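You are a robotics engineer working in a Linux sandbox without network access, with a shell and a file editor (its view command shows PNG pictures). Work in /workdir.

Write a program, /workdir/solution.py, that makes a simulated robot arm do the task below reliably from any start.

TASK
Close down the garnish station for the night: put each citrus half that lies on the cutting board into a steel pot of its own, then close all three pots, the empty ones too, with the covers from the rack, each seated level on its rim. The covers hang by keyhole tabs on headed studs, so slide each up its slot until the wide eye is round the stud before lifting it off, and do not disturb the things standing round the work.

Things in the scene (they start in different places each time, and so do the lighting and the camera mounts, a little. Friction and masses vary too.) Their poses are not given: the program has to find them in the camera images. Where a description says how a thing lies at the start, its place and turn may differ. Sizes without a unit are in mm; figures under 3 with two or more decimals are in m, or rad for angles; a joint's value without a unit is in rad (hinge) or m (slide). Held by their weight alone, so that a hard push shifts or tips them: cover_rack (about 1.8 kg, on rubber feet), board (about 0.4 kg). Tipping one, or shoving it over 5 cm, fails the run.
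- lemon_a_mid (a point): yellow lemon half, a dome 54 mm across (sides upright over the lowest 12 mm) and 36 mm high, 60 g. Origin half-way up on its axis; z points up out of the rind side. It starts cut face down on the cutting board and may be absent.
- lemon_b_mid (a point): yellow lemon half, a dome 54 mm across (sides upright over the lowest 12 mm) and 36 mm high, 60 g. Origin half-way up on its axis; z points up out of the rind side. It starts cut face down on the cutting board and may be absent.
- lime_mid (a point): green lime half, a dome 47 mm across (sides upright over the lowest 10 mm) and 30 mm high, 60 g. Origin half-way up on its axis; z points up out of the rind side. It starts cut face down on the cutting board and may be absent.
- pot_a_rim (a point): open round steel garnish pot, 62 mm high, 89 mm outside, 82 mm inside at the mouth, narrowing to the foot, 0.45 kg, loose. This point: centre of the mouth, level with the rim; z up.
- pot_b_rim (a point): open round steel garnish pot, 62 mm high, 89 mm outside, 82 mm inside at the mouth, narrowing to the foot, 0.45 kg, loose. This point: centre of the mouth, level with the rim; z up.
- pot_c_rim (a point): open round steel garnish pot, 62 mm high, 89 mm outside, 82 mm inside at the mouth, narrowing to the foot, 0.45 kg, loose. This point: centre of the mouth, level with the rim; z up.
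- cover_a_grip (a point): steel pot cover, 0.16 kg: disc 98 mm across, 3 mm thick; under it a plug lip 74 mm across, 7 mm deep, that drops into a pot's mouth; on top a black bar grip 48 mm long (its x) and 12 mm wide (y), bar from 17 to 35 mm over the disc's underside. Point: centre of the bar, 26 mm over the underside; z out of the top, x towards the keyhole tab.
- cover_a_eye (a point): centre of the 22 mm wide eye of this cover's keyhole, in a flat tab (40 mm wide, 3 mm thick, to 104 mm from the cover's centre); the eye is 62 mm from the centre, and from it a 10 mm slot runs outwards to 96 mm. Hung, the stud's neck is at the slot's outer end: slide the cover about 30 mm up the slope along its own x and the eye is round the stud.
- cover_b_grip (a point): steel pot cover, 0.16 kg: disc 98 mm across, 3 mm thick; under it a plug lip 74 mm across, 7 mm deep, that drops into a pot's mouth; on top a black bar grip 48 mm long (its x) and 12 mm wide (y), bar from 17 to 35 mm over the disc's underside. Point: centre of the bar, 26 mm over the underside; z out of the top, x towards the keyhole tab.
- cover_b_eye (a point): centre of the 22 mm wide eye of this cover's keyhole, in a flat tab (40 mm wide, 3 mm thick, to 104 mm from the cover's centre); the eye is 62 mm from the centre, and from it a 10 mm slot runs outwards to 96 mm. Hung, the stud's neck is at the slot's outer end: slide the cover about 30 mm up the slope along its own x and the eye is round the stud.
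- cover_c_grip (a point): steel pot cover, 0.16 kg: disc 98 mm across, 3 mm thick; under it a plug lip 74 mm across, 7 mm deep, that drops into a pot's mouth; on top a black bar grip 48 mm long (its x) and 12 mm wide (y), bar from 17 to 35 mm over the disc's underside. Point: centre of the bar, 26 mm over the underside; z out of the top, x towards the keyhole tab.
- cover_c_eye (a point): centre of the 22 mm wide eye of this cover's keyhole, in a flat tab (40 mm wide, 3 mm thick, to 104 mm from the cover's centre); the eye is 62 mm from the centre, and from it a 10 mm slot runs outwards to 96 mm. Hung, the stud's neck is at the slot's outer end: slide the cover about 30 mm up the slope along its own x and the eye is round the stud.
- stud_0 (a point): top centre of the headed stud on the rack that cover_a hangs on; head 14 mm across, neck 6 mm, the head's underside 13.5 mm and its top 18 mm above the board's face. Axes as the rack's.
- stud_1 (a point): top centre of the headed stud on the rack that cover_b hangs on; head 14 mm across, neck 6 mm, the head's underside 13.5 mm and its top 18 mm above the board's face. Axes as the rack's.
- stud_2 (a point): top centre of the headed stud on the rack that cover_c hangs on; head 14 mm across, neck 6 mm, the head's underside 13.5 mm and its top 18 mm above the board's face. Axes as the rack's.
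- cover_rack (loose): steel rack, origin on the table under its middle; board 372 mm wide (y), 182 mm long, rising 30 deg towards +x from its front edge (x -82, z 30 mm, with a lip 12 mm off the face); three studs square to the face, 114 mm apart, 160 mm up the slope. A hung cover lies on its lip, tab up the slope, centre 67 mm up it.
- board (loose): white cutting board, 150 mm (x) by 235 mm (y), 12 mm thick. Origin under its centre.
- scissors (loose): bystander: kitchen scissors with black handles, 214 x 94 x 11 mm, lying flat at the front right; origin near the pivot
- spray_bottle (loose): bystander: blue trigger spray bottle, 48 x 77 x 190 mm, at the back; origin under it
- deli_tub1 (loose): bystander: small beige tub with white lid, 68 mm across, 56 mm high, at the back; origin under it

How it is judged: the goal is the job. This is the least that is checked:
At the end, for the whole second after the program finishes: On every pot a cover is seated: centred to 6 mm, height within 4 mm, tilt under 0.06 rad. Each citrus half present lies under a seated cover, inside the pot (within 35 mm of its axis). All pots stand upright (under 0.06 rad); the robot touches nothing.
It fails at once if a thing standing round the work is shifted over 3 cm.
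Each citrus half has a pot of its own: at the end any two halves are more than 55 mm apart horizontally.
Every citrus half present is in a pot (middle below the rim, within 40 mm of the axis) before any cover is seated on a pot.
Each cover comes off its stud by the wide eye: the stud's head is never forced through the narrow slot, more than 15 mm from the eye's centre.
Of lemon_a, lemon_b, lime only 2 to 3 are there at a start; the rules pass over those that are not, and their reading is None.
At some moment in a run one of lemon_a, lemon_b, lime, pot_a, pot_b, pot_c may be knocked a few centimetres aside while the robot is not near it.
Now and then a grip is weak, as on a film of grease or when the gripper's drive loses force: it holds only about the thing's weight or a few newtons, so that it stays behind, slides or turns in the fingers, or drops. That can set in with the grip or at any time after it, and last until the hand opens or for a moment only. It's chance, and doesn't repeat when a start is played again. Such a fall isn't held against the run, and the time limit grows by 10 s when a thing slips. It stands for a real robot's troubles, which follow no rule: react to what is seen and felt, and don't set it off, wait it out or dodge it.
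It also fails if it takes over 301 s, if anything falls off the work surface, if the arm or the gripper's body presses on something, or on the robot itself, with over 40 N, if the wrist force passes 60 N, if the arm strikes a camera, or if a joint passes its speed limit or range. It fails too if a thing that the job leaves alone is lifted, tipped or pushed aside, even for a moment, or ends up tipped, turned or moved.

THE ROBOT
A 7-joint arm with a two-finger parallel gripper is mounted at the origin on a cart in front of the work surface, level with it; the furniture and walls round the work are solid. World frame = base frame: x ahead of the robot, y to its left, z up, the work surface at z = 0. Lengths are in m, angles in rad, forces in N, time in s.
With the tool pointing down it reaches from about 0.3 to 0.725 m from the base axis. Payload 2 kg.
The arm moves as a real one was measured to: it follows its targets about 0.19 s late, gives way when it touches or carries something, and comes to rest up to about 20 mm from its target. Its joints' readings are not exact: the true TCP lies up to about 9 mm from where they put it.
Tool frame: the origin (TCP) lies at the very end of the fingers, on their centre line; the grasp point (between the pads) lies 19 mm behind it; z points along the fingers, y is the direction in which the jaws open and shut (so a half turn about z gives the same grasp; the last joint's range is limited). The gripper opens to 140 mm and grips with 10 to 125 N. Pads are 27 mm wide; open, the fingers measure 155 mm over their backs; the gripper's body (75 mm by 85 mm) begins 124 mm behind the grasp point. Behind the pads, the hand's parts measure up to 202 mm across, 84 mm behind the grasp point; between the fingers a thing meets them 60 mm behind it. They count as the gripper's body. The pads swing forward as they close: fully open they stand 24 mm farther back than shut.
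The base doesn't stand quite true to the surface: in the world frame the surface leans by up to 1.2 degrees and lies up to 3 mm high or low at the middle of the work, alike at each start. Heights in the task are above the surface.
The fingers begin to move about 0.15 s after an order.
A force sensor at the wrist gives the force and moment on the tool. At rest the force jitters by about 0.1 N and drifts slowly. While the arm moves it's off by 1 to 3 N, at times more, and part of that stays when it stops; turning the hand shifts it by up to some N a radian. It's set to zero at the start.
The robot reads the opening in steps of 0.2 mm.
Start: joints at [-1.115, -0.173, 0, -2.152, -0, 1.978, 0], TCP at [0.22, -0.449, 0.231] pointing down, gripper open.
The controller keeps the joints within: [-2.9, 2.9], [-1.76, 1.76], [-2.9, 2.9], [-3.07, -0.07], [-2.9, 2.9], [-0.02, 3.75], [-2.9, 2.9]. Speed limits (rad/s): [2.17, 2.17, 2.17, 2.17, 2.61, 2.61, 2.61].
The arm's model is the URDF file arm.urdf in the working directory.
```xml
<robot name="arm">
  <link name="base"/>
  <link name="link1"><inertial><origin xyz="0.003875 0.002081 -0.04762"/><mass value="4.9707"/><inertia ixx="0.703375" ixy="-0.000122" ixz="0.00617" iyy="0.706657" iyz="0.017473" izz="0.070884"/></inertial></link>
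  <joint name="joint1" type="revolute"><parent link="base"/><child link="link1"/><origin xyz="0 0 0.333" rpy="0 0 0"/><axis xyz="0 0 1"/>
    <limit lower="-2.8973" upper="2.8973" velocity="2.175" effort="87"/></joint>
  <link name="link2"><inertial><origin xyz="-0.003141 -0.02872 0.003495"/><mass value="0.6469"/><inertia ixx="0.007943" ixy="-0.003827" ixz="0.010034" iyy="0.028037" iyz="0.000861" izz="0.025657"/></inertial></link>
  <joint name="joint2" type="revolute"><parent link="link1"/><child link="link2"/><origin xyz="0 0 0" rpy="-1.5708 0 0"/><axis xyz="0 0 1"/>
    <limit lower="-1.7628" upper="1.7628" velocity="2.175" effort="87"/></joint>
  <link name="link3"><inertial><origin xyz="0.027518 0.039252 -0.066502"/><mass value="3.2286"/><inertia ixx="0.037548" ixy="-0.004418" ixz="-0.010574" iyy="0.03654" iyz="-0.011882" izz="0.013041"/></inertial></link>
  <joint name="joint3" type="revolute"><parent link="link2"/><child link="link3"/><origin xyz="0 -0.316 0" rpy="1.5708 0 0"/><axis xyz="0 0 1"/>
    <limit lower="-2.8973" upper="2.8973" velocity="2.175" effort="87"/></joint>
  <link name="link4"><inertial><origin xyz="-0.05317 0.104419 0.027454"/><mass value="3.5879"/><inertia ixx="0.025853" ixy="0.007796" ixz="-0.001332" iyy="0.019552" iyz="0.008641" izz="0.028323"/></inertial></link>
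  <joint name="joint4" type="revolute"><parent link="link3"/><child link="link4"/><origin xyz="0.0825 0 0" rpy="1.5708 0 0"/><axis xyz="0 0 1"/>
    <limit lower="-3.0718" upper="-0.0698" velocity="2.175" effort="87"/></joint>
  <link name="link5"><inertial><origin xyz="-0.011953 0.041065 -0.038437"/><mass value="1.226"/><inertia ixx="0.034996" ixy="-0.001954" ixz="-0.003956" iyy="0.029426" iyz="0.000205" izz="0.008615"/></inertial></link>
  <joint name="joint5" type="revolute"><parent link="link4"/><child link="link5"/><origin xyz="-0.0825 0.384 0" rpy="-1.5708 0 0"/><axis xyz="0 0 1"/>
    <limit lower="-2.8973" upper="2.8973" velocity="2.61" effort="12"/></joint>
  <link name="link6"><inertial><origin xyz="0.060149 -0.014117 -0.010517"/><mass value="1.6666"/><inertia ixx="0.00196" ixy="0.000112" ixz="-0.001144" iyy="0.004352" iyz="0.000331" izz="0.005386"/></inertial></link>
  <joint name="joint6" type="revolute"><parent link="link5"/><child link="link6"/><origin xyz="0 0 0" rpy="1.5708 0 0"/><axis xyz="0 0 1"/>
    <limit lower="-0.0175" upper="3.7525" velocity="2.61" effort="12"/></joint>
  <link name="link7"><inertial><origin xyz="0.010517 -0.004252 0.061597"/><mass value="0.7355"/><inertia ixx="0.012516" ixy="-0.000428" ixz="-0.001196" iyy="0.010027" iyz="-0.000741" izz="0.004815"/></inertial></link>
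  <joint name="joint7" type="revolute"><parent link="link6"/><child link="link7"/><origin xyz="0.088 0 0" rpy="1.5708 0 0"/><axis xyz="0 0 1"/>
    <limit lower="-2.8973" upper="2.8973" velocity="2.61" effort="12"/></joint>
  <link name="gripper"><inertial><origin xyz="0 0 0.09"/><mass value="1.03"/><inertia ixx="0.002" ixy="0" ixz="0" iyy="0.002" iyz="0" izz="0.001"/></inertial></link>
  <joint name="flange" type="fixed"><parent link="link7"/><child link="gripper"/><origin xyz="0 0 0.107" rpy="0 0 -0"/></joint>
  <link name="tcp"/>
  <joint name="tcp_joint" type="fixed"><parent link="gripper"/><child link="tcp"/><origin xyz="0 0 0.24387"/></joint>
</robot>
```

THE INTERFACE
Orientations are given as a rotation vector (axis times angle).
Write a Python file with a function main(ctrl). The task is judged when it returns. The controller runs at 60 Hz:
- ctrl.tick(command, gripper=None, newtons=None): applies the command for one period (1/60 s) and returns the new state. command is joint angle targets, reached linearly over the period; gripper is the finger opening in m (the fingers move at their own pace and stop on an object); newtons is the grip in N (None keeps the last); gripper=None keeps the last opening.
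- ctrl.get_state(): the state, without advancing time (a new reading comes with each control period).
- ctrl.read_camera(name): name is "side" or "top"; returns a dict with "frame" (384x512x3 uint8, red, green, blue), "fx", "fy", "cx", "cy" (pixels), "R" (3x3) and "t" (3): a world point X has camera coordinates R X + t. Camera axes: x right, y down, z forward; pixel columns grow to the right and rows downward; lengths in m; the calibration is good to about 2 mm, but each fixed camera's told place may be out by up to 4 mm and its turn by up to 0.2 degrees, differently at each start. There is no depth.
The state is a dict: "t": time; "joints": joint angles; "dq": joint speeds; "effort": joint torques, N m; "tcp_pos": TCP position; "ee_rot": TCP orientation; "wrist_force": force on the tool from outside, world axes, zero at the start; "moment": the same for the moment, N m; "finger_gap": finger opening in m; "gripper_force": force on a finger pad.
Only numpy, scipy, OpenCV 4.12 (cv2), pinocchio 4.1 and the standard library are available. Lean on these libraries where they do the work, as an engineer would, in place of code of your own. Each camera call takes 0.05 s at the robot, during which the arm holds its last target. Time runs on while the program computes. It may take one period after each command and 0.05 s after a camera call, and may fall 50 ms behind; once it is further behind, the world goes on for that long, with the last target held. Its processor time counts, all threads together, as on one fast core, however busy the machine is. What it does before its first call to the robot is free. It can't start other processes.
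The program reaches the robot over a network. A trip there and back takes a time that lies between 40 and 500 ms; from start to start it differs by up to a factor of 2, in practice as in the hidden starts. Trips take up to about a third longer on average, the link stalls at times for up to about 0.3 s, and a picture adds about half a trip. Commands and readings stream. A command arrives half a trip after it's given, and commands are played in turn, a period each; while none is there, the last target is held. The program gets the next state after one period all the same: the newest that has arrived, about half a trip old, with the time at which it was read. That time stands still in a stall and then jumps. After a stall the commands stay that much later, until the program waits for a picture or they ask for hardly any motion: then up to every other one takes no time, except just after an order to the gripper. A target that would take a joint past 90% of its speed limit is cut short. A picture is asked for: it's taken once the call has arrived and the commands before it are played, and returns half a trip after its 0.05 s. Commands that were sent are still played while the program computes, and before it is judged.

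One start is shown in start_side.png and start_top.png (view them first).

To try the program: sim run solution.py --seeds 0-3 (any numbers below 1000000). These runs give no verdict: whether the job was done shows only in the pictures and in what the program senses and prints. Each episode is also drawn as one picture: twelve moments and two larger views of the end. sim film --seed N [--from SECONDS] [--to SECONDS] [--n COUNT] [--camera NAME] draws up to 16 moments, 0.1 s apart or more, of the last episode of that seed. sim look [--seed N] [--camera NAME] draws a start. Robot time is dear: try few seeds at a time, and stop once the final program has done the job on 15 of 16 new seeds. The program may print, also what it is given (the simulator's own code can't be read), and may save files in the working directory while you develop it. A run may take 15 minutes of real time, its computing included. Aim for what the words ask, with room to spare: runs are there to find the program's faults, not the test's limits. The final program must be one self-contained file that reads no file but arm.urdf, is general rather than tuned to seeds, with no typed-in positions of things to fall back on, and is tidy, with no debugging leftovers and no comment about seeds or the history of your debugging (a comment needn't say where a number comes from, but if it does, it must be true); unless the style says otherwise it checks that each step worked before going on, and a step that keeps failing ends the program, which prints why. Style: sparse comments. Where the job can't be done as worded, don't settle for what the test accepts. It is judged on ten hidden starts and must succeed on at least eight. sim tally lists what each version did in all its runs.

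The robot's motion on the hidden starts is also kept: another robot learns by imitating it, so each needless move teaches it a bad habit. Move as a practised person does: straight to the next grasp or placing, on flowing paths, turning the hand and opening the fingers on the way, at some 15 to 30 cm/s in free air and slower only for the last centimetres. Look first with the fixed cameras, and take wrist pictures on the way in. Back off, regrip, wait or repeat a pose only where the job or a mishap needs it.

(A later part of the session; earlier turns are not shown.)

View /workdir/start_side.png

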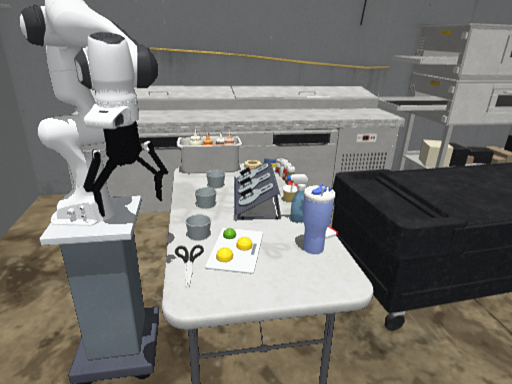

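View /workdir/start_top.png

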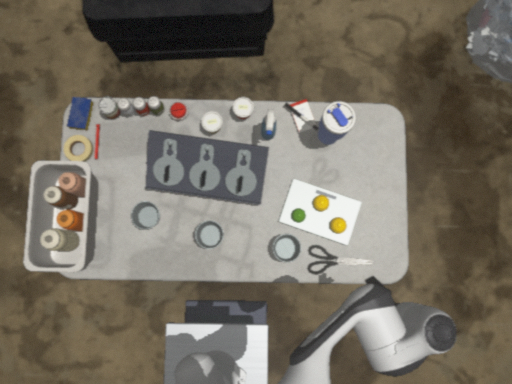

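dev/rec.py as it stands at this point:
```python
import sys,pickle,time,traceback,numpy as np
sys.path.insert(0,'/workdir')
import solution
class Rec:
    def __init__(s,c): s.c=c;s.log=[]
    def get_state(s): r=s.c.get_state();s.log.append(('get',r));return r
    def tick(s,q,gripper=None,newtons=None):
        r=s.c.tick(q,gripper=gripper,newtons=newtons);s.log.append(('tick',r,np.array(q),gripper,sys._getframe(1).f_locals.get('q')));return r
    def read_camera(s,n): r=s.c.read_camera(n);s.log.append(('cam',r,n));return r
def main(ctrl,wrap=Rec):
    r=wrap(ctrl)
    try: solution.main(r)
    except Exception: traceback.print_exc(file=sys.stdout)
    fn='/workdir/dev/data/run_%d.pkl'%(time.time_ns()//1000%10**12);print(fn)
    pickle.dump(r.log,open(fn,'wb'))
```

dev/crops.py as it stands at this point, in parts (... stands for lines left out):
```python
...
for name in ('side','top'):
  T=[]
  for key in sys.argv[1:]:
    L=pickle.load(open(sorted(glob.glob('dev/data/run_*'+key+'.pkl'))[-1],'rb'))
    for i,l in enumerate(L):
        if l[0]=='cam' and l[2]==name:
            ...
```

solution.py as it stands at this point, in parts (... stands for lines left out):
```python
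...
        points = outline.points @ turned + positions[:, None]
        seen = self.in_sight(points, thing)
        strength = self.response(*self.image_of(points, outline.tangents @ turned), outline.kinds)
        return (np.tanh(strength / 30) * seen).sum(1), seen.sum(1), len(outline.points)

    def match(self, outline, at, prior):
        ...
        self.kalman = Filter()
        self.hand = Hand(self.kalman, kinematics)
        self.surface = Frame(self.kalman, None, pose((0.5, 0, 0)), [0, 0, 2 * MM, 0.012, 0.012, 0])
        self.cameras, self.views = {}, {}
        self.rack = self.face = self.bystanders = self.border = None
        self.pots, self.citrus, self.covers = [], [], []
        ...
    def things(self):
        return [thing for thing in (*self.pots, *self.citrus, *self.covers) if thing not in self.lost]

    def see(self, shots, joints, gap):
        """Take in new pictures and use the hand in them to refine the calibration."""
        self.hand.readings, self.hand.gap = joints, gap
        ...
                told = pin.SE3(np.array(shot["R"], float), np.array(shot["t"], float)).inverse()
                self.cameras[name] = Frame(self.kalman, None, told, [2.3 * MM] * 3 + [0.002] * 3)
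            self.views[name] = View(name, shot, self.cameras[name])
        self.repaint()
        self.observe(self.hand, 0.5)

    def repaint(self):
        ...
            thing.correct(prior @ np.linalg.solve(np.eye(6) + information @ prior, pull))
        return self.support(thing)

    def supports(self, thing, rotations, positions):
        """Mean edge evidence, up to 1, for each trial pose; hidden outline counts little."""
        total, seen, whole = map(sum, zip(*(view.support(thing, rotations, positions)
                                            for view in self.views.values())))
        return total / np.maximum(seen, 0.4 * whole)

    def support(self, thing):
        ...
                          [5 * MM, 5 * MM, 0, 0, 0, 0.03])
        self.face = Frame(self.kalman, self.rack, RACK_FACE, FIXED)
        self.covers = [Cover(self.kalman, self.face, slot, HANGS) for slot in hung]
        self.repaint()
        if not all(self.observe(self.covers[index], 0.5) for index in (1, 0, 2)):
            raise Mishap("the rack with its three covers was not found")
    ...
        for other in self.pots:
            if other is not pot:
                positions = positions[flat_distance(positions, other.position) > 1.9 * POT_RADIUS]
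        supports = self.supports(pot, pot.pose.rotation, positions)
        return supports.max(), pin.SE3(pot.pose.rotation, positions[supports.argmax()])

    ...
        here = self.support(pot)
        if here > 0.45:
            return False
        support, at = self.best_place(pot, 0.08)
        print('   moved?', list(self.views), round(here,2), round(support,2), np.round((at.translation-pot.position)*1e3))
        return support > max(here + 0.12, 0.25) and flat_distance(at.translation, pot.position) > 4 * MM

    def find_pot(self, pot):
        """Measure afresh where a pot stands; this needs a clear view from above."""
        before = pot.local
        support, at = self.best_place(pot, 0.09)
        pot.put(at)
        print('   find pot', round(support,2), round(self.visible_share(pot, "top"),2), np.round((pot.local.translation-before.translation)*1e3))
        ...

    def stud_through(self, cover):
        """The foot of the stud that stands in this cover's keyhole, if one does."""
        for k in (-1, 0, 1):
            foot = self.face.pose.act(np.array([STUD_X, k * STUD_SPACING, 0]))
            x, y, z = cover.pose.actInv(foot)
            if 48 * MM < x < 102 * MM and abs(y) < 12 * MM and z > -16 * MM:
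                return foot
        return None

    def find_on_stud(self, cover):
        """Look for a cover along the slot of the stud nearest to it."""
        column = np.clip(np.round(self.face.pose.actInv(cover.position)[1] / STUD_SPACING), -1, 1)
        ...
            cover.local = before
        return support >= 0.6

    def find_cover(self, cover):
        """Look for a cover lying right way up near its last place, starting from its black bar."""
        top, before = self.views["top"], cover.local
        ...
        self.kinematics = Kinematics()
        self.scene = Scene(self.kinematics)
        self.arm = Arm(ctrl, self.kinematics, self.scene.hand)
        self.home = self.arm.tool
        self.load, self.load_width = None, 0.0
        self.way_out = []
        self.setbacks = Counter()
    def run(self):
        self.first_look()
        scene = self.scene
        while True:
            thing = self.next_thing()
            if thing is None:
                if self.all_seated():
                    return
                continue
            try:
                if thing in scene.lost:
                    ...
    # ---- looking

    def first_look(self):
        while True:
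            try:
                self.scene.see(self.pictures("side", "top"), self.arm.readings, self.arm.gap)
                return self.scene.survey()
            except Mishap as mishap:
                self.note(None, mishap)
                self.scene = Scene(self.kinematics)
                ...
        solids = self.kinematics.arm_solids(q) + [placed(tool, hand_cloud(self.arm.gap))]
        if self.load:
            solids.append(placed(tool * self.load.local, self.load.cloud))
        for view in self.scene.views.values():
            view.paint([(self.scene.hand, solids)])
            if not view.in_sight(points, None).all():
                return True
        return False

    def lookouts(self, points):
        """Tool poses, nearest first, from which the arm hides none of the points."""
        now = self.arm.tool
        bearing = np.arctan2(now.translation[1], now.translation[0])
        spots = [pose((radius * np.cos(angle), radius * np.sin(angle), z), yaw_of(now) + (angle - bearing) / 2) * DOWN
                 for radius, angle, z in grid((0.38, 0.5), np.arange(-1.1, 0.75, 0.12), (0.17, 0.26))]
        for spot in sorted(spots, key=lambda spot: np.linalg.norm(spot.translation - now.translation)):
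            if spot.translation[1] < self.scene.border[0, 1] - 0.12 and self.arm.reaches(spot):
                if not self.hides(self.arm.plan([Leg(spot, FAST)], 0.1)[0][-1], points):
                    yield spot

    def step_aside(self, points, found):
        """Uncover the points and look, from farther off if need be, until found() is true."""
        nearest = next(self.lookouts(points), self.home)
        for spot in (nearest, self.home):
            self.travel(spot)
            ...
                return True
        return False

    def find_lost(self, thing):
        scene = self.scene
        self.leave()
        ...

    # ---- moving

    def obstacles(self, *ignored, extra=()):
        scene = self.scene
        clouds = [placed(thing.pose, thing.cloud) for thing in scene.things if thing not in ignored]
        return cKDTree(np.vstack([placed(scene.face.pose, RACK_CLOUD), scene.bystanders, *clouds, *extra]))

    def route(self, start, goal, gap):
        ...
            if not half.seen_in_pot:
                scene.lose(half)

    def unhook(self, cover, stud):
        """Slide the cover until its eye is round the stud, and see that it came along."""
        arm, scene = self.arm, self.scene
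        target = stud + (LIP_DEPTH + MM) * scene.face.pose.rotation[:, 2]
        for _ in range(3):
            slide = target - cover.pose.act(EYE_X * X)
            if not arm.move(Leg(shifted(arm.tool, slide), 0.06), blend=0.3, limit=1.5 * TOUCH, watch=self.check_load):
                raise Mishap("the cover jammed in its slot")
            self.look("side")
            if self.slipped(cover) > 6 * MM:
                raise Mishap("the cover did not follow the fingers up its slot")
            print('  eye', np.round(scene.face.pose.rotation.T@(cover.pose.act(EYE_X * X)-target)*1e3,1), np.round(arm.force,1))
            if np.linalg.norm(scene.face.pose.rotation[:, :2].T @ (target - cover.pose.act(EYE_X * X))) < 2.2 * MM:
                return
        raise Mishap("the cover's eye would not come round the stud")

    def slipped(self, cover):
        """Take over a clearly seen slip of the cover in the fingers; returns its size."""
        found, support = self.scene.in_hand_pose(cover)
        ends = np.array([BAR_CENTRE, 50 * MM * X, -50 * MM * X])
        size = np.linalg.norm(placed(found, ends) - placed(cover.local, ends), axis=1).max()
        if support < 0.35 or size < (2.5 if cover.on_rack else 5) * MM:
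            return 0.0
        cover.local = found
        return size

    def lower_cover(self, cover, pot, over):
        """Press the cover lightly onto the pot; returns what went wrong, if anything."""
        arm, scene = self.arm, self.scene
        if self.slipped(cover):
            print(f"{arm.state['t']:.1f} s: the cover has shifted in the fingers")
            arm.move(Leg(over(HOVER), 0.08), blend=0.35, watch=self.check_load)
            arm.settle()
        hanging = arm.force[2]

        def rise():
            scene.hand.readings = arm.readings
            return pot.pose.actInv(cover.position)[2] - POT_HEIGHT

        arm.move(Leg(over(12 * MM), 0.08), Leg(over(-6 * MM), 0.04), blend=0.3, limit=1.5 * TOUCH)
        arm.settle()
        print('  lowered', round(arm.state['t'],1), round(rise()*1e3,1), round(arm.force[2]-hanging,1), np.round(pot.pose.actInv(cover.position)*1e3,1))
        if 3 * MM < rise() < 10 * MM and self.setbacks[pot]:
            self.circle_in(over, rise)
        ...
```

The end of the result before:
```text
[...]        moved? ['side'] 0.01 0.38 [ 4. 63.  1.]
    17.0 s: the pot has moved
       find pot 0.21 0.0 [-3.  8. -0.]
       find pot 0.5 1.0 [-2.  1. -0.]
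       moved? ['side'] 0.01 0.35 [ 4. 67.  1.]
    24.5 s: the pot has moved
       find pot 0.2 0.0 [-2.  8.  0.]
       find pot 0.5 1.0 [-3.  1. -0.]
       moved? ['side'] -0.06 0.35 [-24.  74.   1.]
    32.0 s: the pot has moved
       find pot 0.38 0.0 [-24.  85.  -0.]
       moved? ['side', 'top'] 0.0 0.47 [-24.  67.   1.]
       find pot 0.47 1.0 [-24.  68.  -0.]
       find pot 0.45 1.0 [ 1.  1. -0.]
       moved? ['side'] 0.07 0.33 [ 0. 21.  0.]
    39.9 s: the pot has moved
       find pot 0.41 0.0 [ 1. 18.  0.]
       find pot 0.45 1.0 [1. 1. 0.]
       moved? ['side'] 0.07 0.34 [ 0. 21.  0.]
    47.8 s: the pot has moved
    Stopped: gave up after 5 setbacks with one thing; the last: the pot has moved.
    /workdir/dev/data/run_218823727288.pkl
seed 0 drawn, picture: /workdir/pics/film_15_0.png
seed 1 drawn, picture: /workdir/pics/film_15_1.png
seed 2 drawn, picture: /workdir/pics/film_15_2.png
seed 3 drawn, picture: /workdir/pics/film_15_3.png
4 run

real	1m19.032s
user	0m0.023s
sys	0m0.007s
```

```bash
cd /workdir; wc -l dev/p?.py; python3 dev/crops.py 7288 3760; cat > dev/full.py <<'E'
import sys,pickle,glob,numpy as np,cv2
L=pickle.load(open(sorted(glob.glob('dev/data/run_*'+sys.argv[1]+'.pkl'))[-1],'rb'))
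a,b=map(float,sys.argv[2:4]);T=[]
for i,l in enumerate(L):
    if l[0]=='cam' and a<=L[i+1][1]['t']<=b:
        f=l[1]['frame'][...,::-1];im=cv2.resize(f[130:290,130:350] if l[2]=='side' else f[100:320,95:397],(660,480),interpolation=cv2.INTER_CUBIC)
        cv2.putText(im,'%.1f'%L[i+1][1]['t'],(2,20),0,.7,(0,0,255),2);T.append(im)
T=T[:12];T+=[T[0]*0]*(-len(T)%3)
cv2.imwrite('/tmp/f.png',np.vstack([np.hstack(T[i:i+3]) for i in range(0,len(T),3)]))
E
python3 dev/full.py 7288 13 33
```

View /tmp/f.png

```text
  515 dev/p1.py
  407 dev/p2.py
  146 dev/p3.py
  449 dev/p4.py
 1517 total
```

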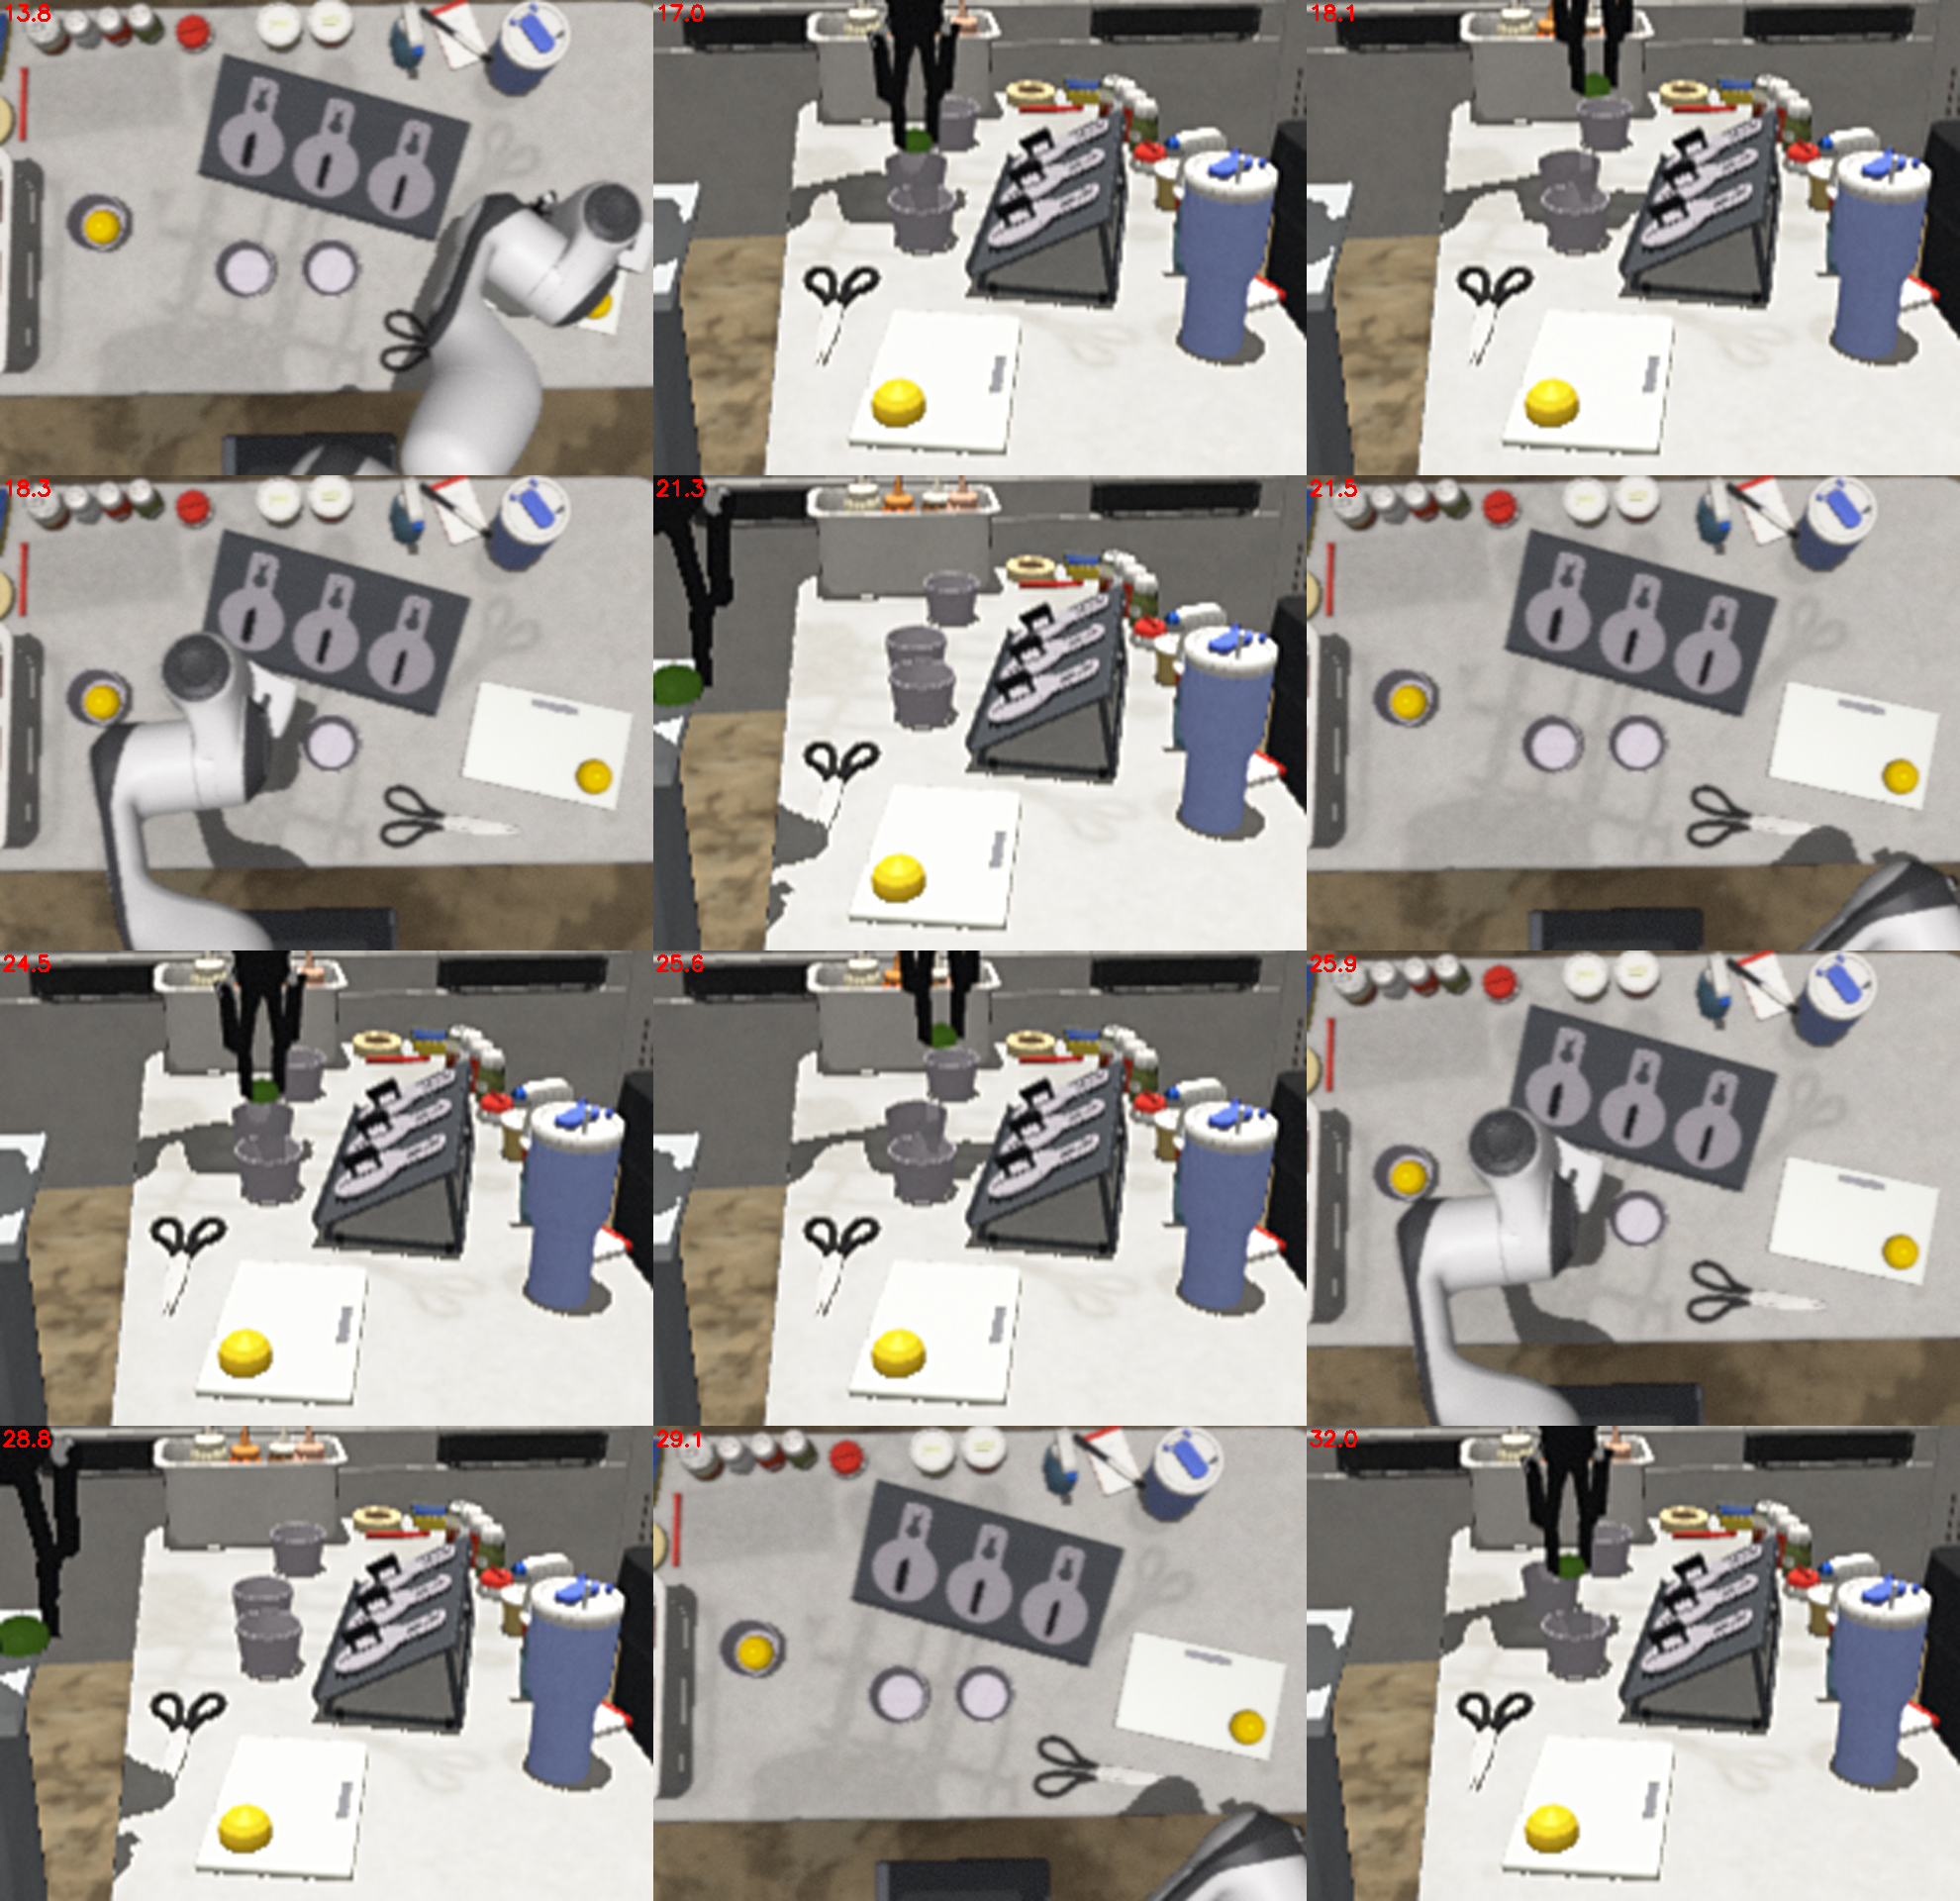

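```bash
cd /workdir; cat dev/p[1-4].py > solution.py; cat > dev/ed.py <<'E'
s=open('/workdir/solution.py').read()
def rep(a,b):
    global s
    assert s.count(a)==1,(s.count(a),a)
    s=s.replace(a,b)
def cut(a,b,new):
    global s
    i=s.index(a);j=s.index(b,i);s=s[:i]+new+s[j:]
def save(): open('/workdir/solution.py','w').write(s)
E
python3 - <<'E'
exec(open('/workdir/dev/ed.py').read())
rep("return (np.tanh(strength / 30) * seen)","return (np.tanh(np.maximum(strength, 0) / 30) * seen)")
rep("self.cameras, self.views = {}, {}","self.cameras, self.views, self.last_views = {}, {}, {}")
rep("""        self.repaint()
        self.observe(self.hand, 0.5)""","""        self.last_views.update(self.views)
        self.repaint()
        self.observe(self.hand, 0.5)""")
rep("for view in self.scene.views.values():\n            view.paint","for view in self.scene.last_views.values():\n            view.paint")
rep("def supports(self, thing, rotations, positions):","def supports(self, thing, rotations, positions, least_seen=0.4):")
rep("np.maximum(seen, 0.4 * whole)","np.maximum(seen, least_seen * whole)")
rep("supports = self.supports(pot, pot.pose.rotation, positions)","supports = self.supports(pot, pot.pose.rotation, positions, 0.75)")
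rep("self.best_place(pot, 0.08)","self.best_place(pot, KNOCK_RANGE)")
rep("self.best_place(pot, 0.09)","self.best_place(pot, KNOCK_RANGE)")
rep("FREE = np","KNOCK_RANGE = 0.1\nFREE = np")
rep("support > max(here + 0.12, 0.25) and","support > here + 0.18 and")
cut("    def find_on_stud(","    def find_cover(",'''    def fit_on_stud(self, cover, stud):
        """Put a cover where it is seen along its slot; returns the support for that."""
        across = self.face.pose.actInv(stud)[1]
        slots = grid(HUNG_X + np.arange(0, 40, 2) * MM, (across,), (LIP_DEPTH,))
        cover.on_rack = True
        cover.put(self.face.pose * pose(slots[0]))
        best = self.supports(cover, self.face.pose.rotation, placed(self.face.pose, slots)).argmax()
        cover.put(self.face.pose * pose(slots[best]))
        support = self.fit(cover, HANGS + (2 * MM, 0, MM, 0, 0, 0))
        print('   on stud', round(support,2), np.round(self.face.pose.actInv(cover.position)*1e3,1))
        return support

    def find_on_stud(self, cover):
        before = cover.local
        hanging = [self.stud_through(other) for other in self.covers if other is not cover]
        for stud in self.studs:
            if not any(foot is not None and np.allclose(foot, stud) for foot in hanging):
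                if self.fit_on_stud(cover, stud) > 0.6:
                    return True
        cover.local = before
        return False

''')
rep('''        for k in (-1, 0, 1):
            foot = self.face.pose.act(np.array([STUD_X, k * STUD_SPACING, 0]))
''','''        for foot in self.studs:
''')
rep('''    def see(self, shots''','''    @property
    def studs(self):
        return placed(self.face.pose, grid((STUD_X,), np.array([-1, 0, 1]) * STUD_SPACING, (0,)))

    def see(self, shots''')
cut("    def unhook(","    def slipped(",'''    def unhook(self, cover, stud):
        """Slide the cover until its eye is round the stud, and see that it came along."""
        arm, scene = self.arm, self.scene
        slope, _, normal = scene.face.pose.rotation.T
        target = stud + (LIP_DEPTH + MM) * normal
        for _ in range(3):
            slide = Leg(shifted(arm.tool, target - cover.pose.act(EYE_X * X)), 0.06)
            if not arm.move(slide, blend=0.3, limit=1.5 * TOUCH, watch=self.check_load):
                raise Mishap("the cover jammed in its slot")
            self.look("side")
            expected = cover.pose
            support = scene.fit_on_stud(cover, stud)
            slip = slope @ (cover.position - expected.translation)
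            cover.put(shifted(expected, slip * slope * (abs(slip) > 2 * MM)))
            if support < 0.3 or abs(slip) > 7 * MM:
                raise Mishap("the cover did not follow the fingers up its slot")
            miss = target - cover.pose.act(EYE_X * X)
            print('  eye', round(slip*1e3,1), np.round(scene.face.pose.rotation.T@miss*1e3,1), np.round(arm.force,1))
            if np.linalg.norm(np.cross(miss, normal)) < 2.2 * MM:
                return
        raise Mishap("the cover's eye would not come round the stud")

    def tab_direction(self, cover, pot):
        """The yaw nearest the cover's own at which its tab and the hand stay clear."""
        obstacles = self.obstacles(cover, pot, pot.citrus)
        border = cKDTree(self.scene.border)
        cloud = np.r_[cover.cloud, placed(cover.local.inverse(), hand_cloud(COVER_OPENING))]
        now = yaw_of(cover.pose)

        def seated(yaw):
            return pot.pose * pose(POT_HEIGHT * Z, yaw)

        def merit(yaw):
            room = clearance(obstacles, cloud, [seated(yaw)], 0.014)
            return clearance(border, cover.cloud, [seated(yaw)], room) - 0.003 * abs(yaw - now)

        for yaw in sorted(now + np.radians(np.arange(-180, 180, 10)), key=merit, reverse=True):
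            if self.arm.reaches(seated(yaw) * cover.local.inverse()):
                return yaw
        raise Failure("a pot stands where no cover can be set on it")

''')
rep("size < (2.5 if cover.on_rack else 5) * MM","size < 5 * MM")
rep("def obstacles(self, *ignored, extra=()):","def obstacles(self, *ignored):")
rep(", *clouds, *extra]",", *clouds]")
rep("        self.home = self.arm.tool\n","")
rep('''            if spot.translation[1] < self.scene.border[0, 1] - 0.12 and self.arm.reaches(spot):
''','''            x, y, _ = spot.translation
            if x > front and y < self.scene.border[0, 1] - 0.12 and self.arm.reaches(spot):
''')
rep("        spots = [pose((radius","        front = min(pot.position[0] for pot in self.scene.pots) - POT_RADIUS\n        spots = [pose((radius")
rep("grid((0.38, 0.5), np.arange(-1.1, 0.75, 0.12), (0.17, 0.26))","grid((0.42, 0.5, 0.58), np.arange(-1, 0.7, 0.1), (0.17, 0.26))")
cut("        nearest = next(self.lookouts","    def find_lost(",'''        for least_travel in (0, 0.15, 0.3):
            spot = next(self.lookouts(points, least_travel), None)
            if spot:
                self.travel(spot)
                self.look("side", "top")
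                if found():
                    return True
        return False

''')
rep("def lookouts(self, points):","def lookouts(self, points, least_travel):")
rep('''        for spot in sorted(spots, key=lambda spot: np.linalg.norm(spot.translation - now.translation)):
            x, y, _ = spot.translation
            if x > front and y < self.scene.border[0, 1] - 0.12 and self.arm.reaches(spot):
                if not self.hides(self.arm.plan([Leg(spot, FAST)], 0.1)[0][-1], points):
                    yield spot
''','''        q = self.arm.readings
        for spot in sorted(spots, key=lambda spot: np.linalg.norm(spot.translation - now.translation)):
            x, y, _ = spot.translation
            if x > front and y < left and flat_distance(spot.translation, now.translation) >= least_travel:
                posture = self.kinematics.inverse(spot, q, 6)
                if not self.hides(posture, points) and self.arm.reaches(spot):
                    yield spot
''')
rep("        spots = [pose((radius","        left = self.scene.border[0, 1] - 0.12\n        spots = [pose((radius")
rep('''        while True:
            self.travel(over(HOVER))
            self.look("side")
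            self.check_load()
            trouble = "the pot has moved" if scene.seems_moved(pot) else lower()
''','''        for attempt in itertools.count():
            self.travel(over(HOVER))
            self.look("side")
            self.check_load()
            trouble = "the pot has moved" if not attempt and scene.seems_moved(pot) else lower()
''')
save()
E
time sim run dev/rec.py --seeds 0-3
```

```text
seed 0: ran (40.13 s, 0.31 s of it while the program computed)
  peaks (forces smoothed over 0.04 s; joint_speed as a share of its limit): {'wrist_N': 8.12, 'joint_speed': 0.44}
  printed:
      citrus grip 4.0 51.4 [ -0.5   0.1 -11.8]
      citrus grip 12.2 51.4 [ -0.    0.4 -12.1]
       moved? ['side'] 0.36 0.3 [ 2. -2. -0.]
      cover grip 18.7 10.1 [ 3.1 -1.  13.5] [-3.4 -0.4  1.7]
       on stud 0.81 [ 96.2 113.4   6.1]
      eye -1.9 [ 0.2  0.3 -0.2] [-1.6 -0.1 -1.3]
       moved? ['side'] 0.2 0.22 [ 71. -54.  -1.]
       in hand 0.61 [ -2.3  -0.8 -28.8]
      lowered 22.7 1.1 6.1 [ 1.3 -0.1 63.1]
      cover grip 25.8 10.4 [ 2.9 -0.3 13.4] [-3.1  0.   2.7]
       on stud 0.82 [98.9  0.1  7.9]
      eye 0.2 [-0.7 -0.  -0.4] [-1.3 -0.5 -2.1]
       moved? ['side'] 0.36 0.32 [ 2. -2. -0.]
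       in hand 0.58 [  0.6  -1.6 -18.3]
      lowered 29.8 -0.8 5.4 [ 1.4 -0.1 61.2]
      cover grip 32.8 10.4 [ 2.8 -0.1 13.3] [-3.1 -0.   2.1]
       on stud 0.79 [  97.3 -114.1    7.1]
      eye -0.8 [-0.1  0.2  0. ] [-1.3 -0.2 -2. ]
       moved? ['side'] 0.37 0.28 [-2.  8.  0.]
       in hand 0.67 [-0.7  1.1 -8.7]
      lowered 36.5 -1.2 5.2 [ 1.2 -0.3 60.8]
       final 0.74
       seat [ 1.2 -1.2 62. ] 0.029
       final 0.75
       seat [ 2.1 -0.7 61.2] 0.04
       final 0.72
       seat [-0.3 -0.2 61.8] 0.037
    Done: the citrus is in the pots and all three covers are seated.
    /workdir/dev/data/run_218971354750.pkl
seed 1: ran (53.83 s, 1.07 s of it while the program computed)
  peaks (forces smoothed over 0.04 s; joint_speed as a share of its limit): {'wrist_N': 7.42, 'joint_speed': 0.49}
  printed:
      citrus grip 3.8 44.3 [-0.3  0.2 -9.6]
      citrus grip 13.5 51.4 [ -0.    0.2 -12.1]
      citrus grip 21.5 51.4 [  0.4   0.6 -12.2]
      cover grip 28.2 10.4 [ 2.9 -0.6 13.4] [-1.9  1.2  3.1]
       on stud 0.79 [ 66.7 113.7   6.3]
    29.2 s: the cover did not follow the fingers up its slot
       on stud 0.77 [ 67.5 113.9   6.4]
       seat [194.5 -93.   69.3] 0.524
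      cover grip 32.2 10.4 [ 2.8 -0.5 13.4] [-1.9  0.9  2.1]
       on stud 0.78 [ 66.7 113.7   6.2]
    33.2 s: the cover did not follow the fingers up its slot
       on stud 0.76 [ 67.3 113.8   6.4]
       seat [194.3 -93.   69.2] 0.524
      cover grip 36.3 10.4 [ 2.8 -0.6 13.4] [-2.   1.   3.1]
       on stud 0.78 [ 97.5 114.2   7.6]
      eye -0.6 [-0.1  0.4 -0.2] [ 0.2  1.2 -1.6]
       moved? ['side'] 0.33 0.27 [-2.  1.  0.]
       in hand 0.7 [  0.3   0.9 -21.3]
      lowered 40.3 -1.4 3.6 [ 1.3 -0.1 60.6]
      cover grip 43.3 10.4 [ 2.8 -0.4 13.4] [-2.   0.9  3.1]
       on stud 0.83 [97.6  0.1  7.7]
      eye -0.2 [0.3 0.2 0.1] [ 0.2  1.1 -1.5]
       moved? ['side'] 0.06 0.35 [ 26. -33.  -0.]
    46.1 s: the pot has moved
       moved? ['side', 'top'] 0.02 0.27 [-61.  78.   1.]
       find pot 0.27 0.9 [-61.  79.   0.]
       find pot 0.27 0.9 [-61.  79.   0.]
       moved? ['side', 'top'] 0.02 0.25 [-61.  78.   1.]
       find pot 0.25 0.44 [-61.  79.  -0.]
       find pot 0.25 0.44 [-61.  79.  -0.]
       moved? ['side', 'top'] 0.02 0.28 [-61.  78.   1.]
       find pot 0.28 1.0 [-61.  79.  -0.]
       find pot 0.28 1.0 [-61.  79.  -0.]
    Stopped: a pot cannot be found.
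    /workdir/dev/data/run_219045749657.pkl
seed 2: ran (51.74 s, 0.36 s of it while the program computed)
  peaks (forces smoothed over 0.04 s; joint_speed as a share of its limit): {'wrist_N': 8.12, 'joint_speed': 0.51}
  printed:
      citrus grip 4.0 51.6 [ -0.5  -0.1 -11.9]
      citrus grip 13.4 44.7 [ 0.2 -0.1 -9.9]
      citrus grip 21.9 51.6 [  0.1   0.4 -12.1]
    22.8 s: the thing slipped out of the fingers
      citrus grip 26.1 51.4 [  0.2   0.7 -12.3]
      cover grip 32.8 10.1 [ 2.9 -0.8 13.6] [-1.9 -0.   1.5]
       on stud 0.89 [ 98.9 113.7   7.1]
      eye 0.6 [-0.1  0.3 -0.2] [-0.4  0.1 -1.4]
       moved? ['side'] 0.32 0.24 [-89.  12.   0.]
       in hand 0.76 [ -0.4  -0.4 -11.6]
      lowered 36.5 -0.0 5.5 [ 1.2 -0.2 62. ]
      cover grip 39.4 10.1 [ 2.9 -0.2 13.4] [-1.5  0.5  2.7]
       on stud 0.78 [99.1  0.   7.7]
      eye 0.3 [-0.6 -0.1 -0.5] [-0.   0.4 -1.5]
       moved? ['side'] 0.37 0.3 [-2. -9. -0.]
       in hand 0.67 [  0.    0.5 -28.7]
      lowered 43.3 -0.6 5.6 [ 1.3 -0.2 61.4]
      cover grip 46.1 10.4 [ 2.9 -0.  13.4] [-1.8  0.2  2.1]
       on stud 0.81 [  98.8 -113.9    7.8]
      eye -0.1 [-0.9  0.2 -0.7] [-0.1  0.3 -1.4]
       moved? ['side'] 0.41 0.32 [-2. -2. -0.]
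       in hand 0.59 [-0.2  0.4 -7.9]
      lowered 50.0 -1.0 5.2 [ 1.3 -0.3 61. ]
       final 0.43
       seat [-0.7  4.5 64.5] 0.004
       final 0.52
       seat [ 2.3 -1.4 61.1] 0.023
       final 0.57
       seat [ 2.6 -0.9 61.9] 0.054
    Done: the citrus is in the pots and all three covers are seated.
    /workdir/dev/data/run_218987142237.pkl
seed 3: ran (57.44 s, 1.6 s of it while the program computed)
  peaks (forces smoothed over 0.04 s; joint_speed as a share of its limit): {'wrist_N': 13.04, 'joint_speed': 0.65}
  printed:
      citrus grip 3.8 51.4 [ -0.8   0.2 -11.8]
       moved? ['side'] 0.32 0.3 [-2.  1.  0.]
      citrus grip 14.0 44.5 [ 0.   0.4 -9.7]
       moved? ['side'] 0.34 0.38 [1. 2. 0.]
      citrus grip 22.8 51.4 [  0.    0.8 -12.1]
       moved? ['side'] 0.25 0.27 [ 1. 22.  0.]
      cover grip 29.3 10.1 [ 3.1 -0.5 13.5] [-1.9  0.3  1.9]
       on stud 0.71 [ 97.2 113.5   6.6]
      eye -0.6 [0.4 0.1 0.2] [-0.1 -0.  -2.1]
       moved? ['side'] 0.3 0.25 [1. 8. 0.]
       in hand 0.57 [-0.1 -0.9 -1.5]
      lowered 33.6 -1.0 3.4 [ 1.  -0.2 61. ]
      cover grip 37.0 10.4 [ 3.  -0.1 13.4] [-1.9  0.5  2.5]
       on stud 0.73 [98.4 -0.2  6.8]
      eye 0.9 [ 0.6 -0.2  0.3] [-0.3  0.2 -2. ]
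       moved? ['side'] 0.06 0.26 [-16.  33.   0.]
    40.0 s: the pot has moved
       moved? ['side', 'top'] 0.12 0.41 [-16.  50.   1.]
       find pot 0.41 1.0 [-16.  51.   0.]
       find pot 0.38 1.0 [ 2. -2.  0.]
       rival 0.63 [  13.   10. -583.]
       in hand 0.37 [  0.7  -1.5 -50.7]
    43.5 s: the cover has shifted in the fingers
      lowered 45.5 28.7 12.0 [ 3.6 -0.4 90.7]
    45.5 s: the cover did not seat
    46.6 s: the hand met something on its way
       on stud 0.12 [68.   0.2  7.8]
       on stud 0.09 [106.9 113.5   4.4]
       find cover 0 [0] [432.  33. 142.] [-0.02 -0.27 -0.37]
       moved? ['side', 'top'] 0.18 0.44 [-9.  1.  0.]
       find pot 0.44 0.74 [-9.  2.  0.]
       on stud 0.04 [103.5  -0.2   6.2]
       on stud 0.03 [ 81.2 113.8   6.8]
       find cover 8 [0.   0.35 0.52 0.51 0.49 0.41 0.53 0.52 0.54] [452. 162.  78.] [0.08 0.34 1.73]
       on stud 0.04 [102.5  -0.3   5.8]
       on stud 0.05 [109.1 113.9   6.9]
       find cover 0 [0] [432.  33. 142.] [-0.02 -0.26 -0.37]
       moved? ['side', 'top'] 0.41 0.38 [ 2. -2. -0.]
       on stud 0.04 [102.5  -0.3   5.6]
       on stud 0.04 [109.1 114.    7.2]
       find cover 8 [0.   0.47 0.44 0.38 0.52 0.42 0.45 0.49 0.4 ] [452. 211.  60.] [0.   0.35 1.5 ]
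    Stopped: a cover was lost and cannot be seen lying where it could be gripped.
    /workdir/dev/data/run_218989399445.pkl
seed 0 drawn, picture: /workdir/pics/film_19_0.png
seed 1 drawn, picture: /workdir/pics/film_19_1.png
seed 2 drawn, picture: /workdir/pics/film_19_2.png
seed 3 drawn, picture: /workdir/pics/film_19_3.png
4 run

real	2m25.417s
user	0m0.028s
sys	0m0.000s
```

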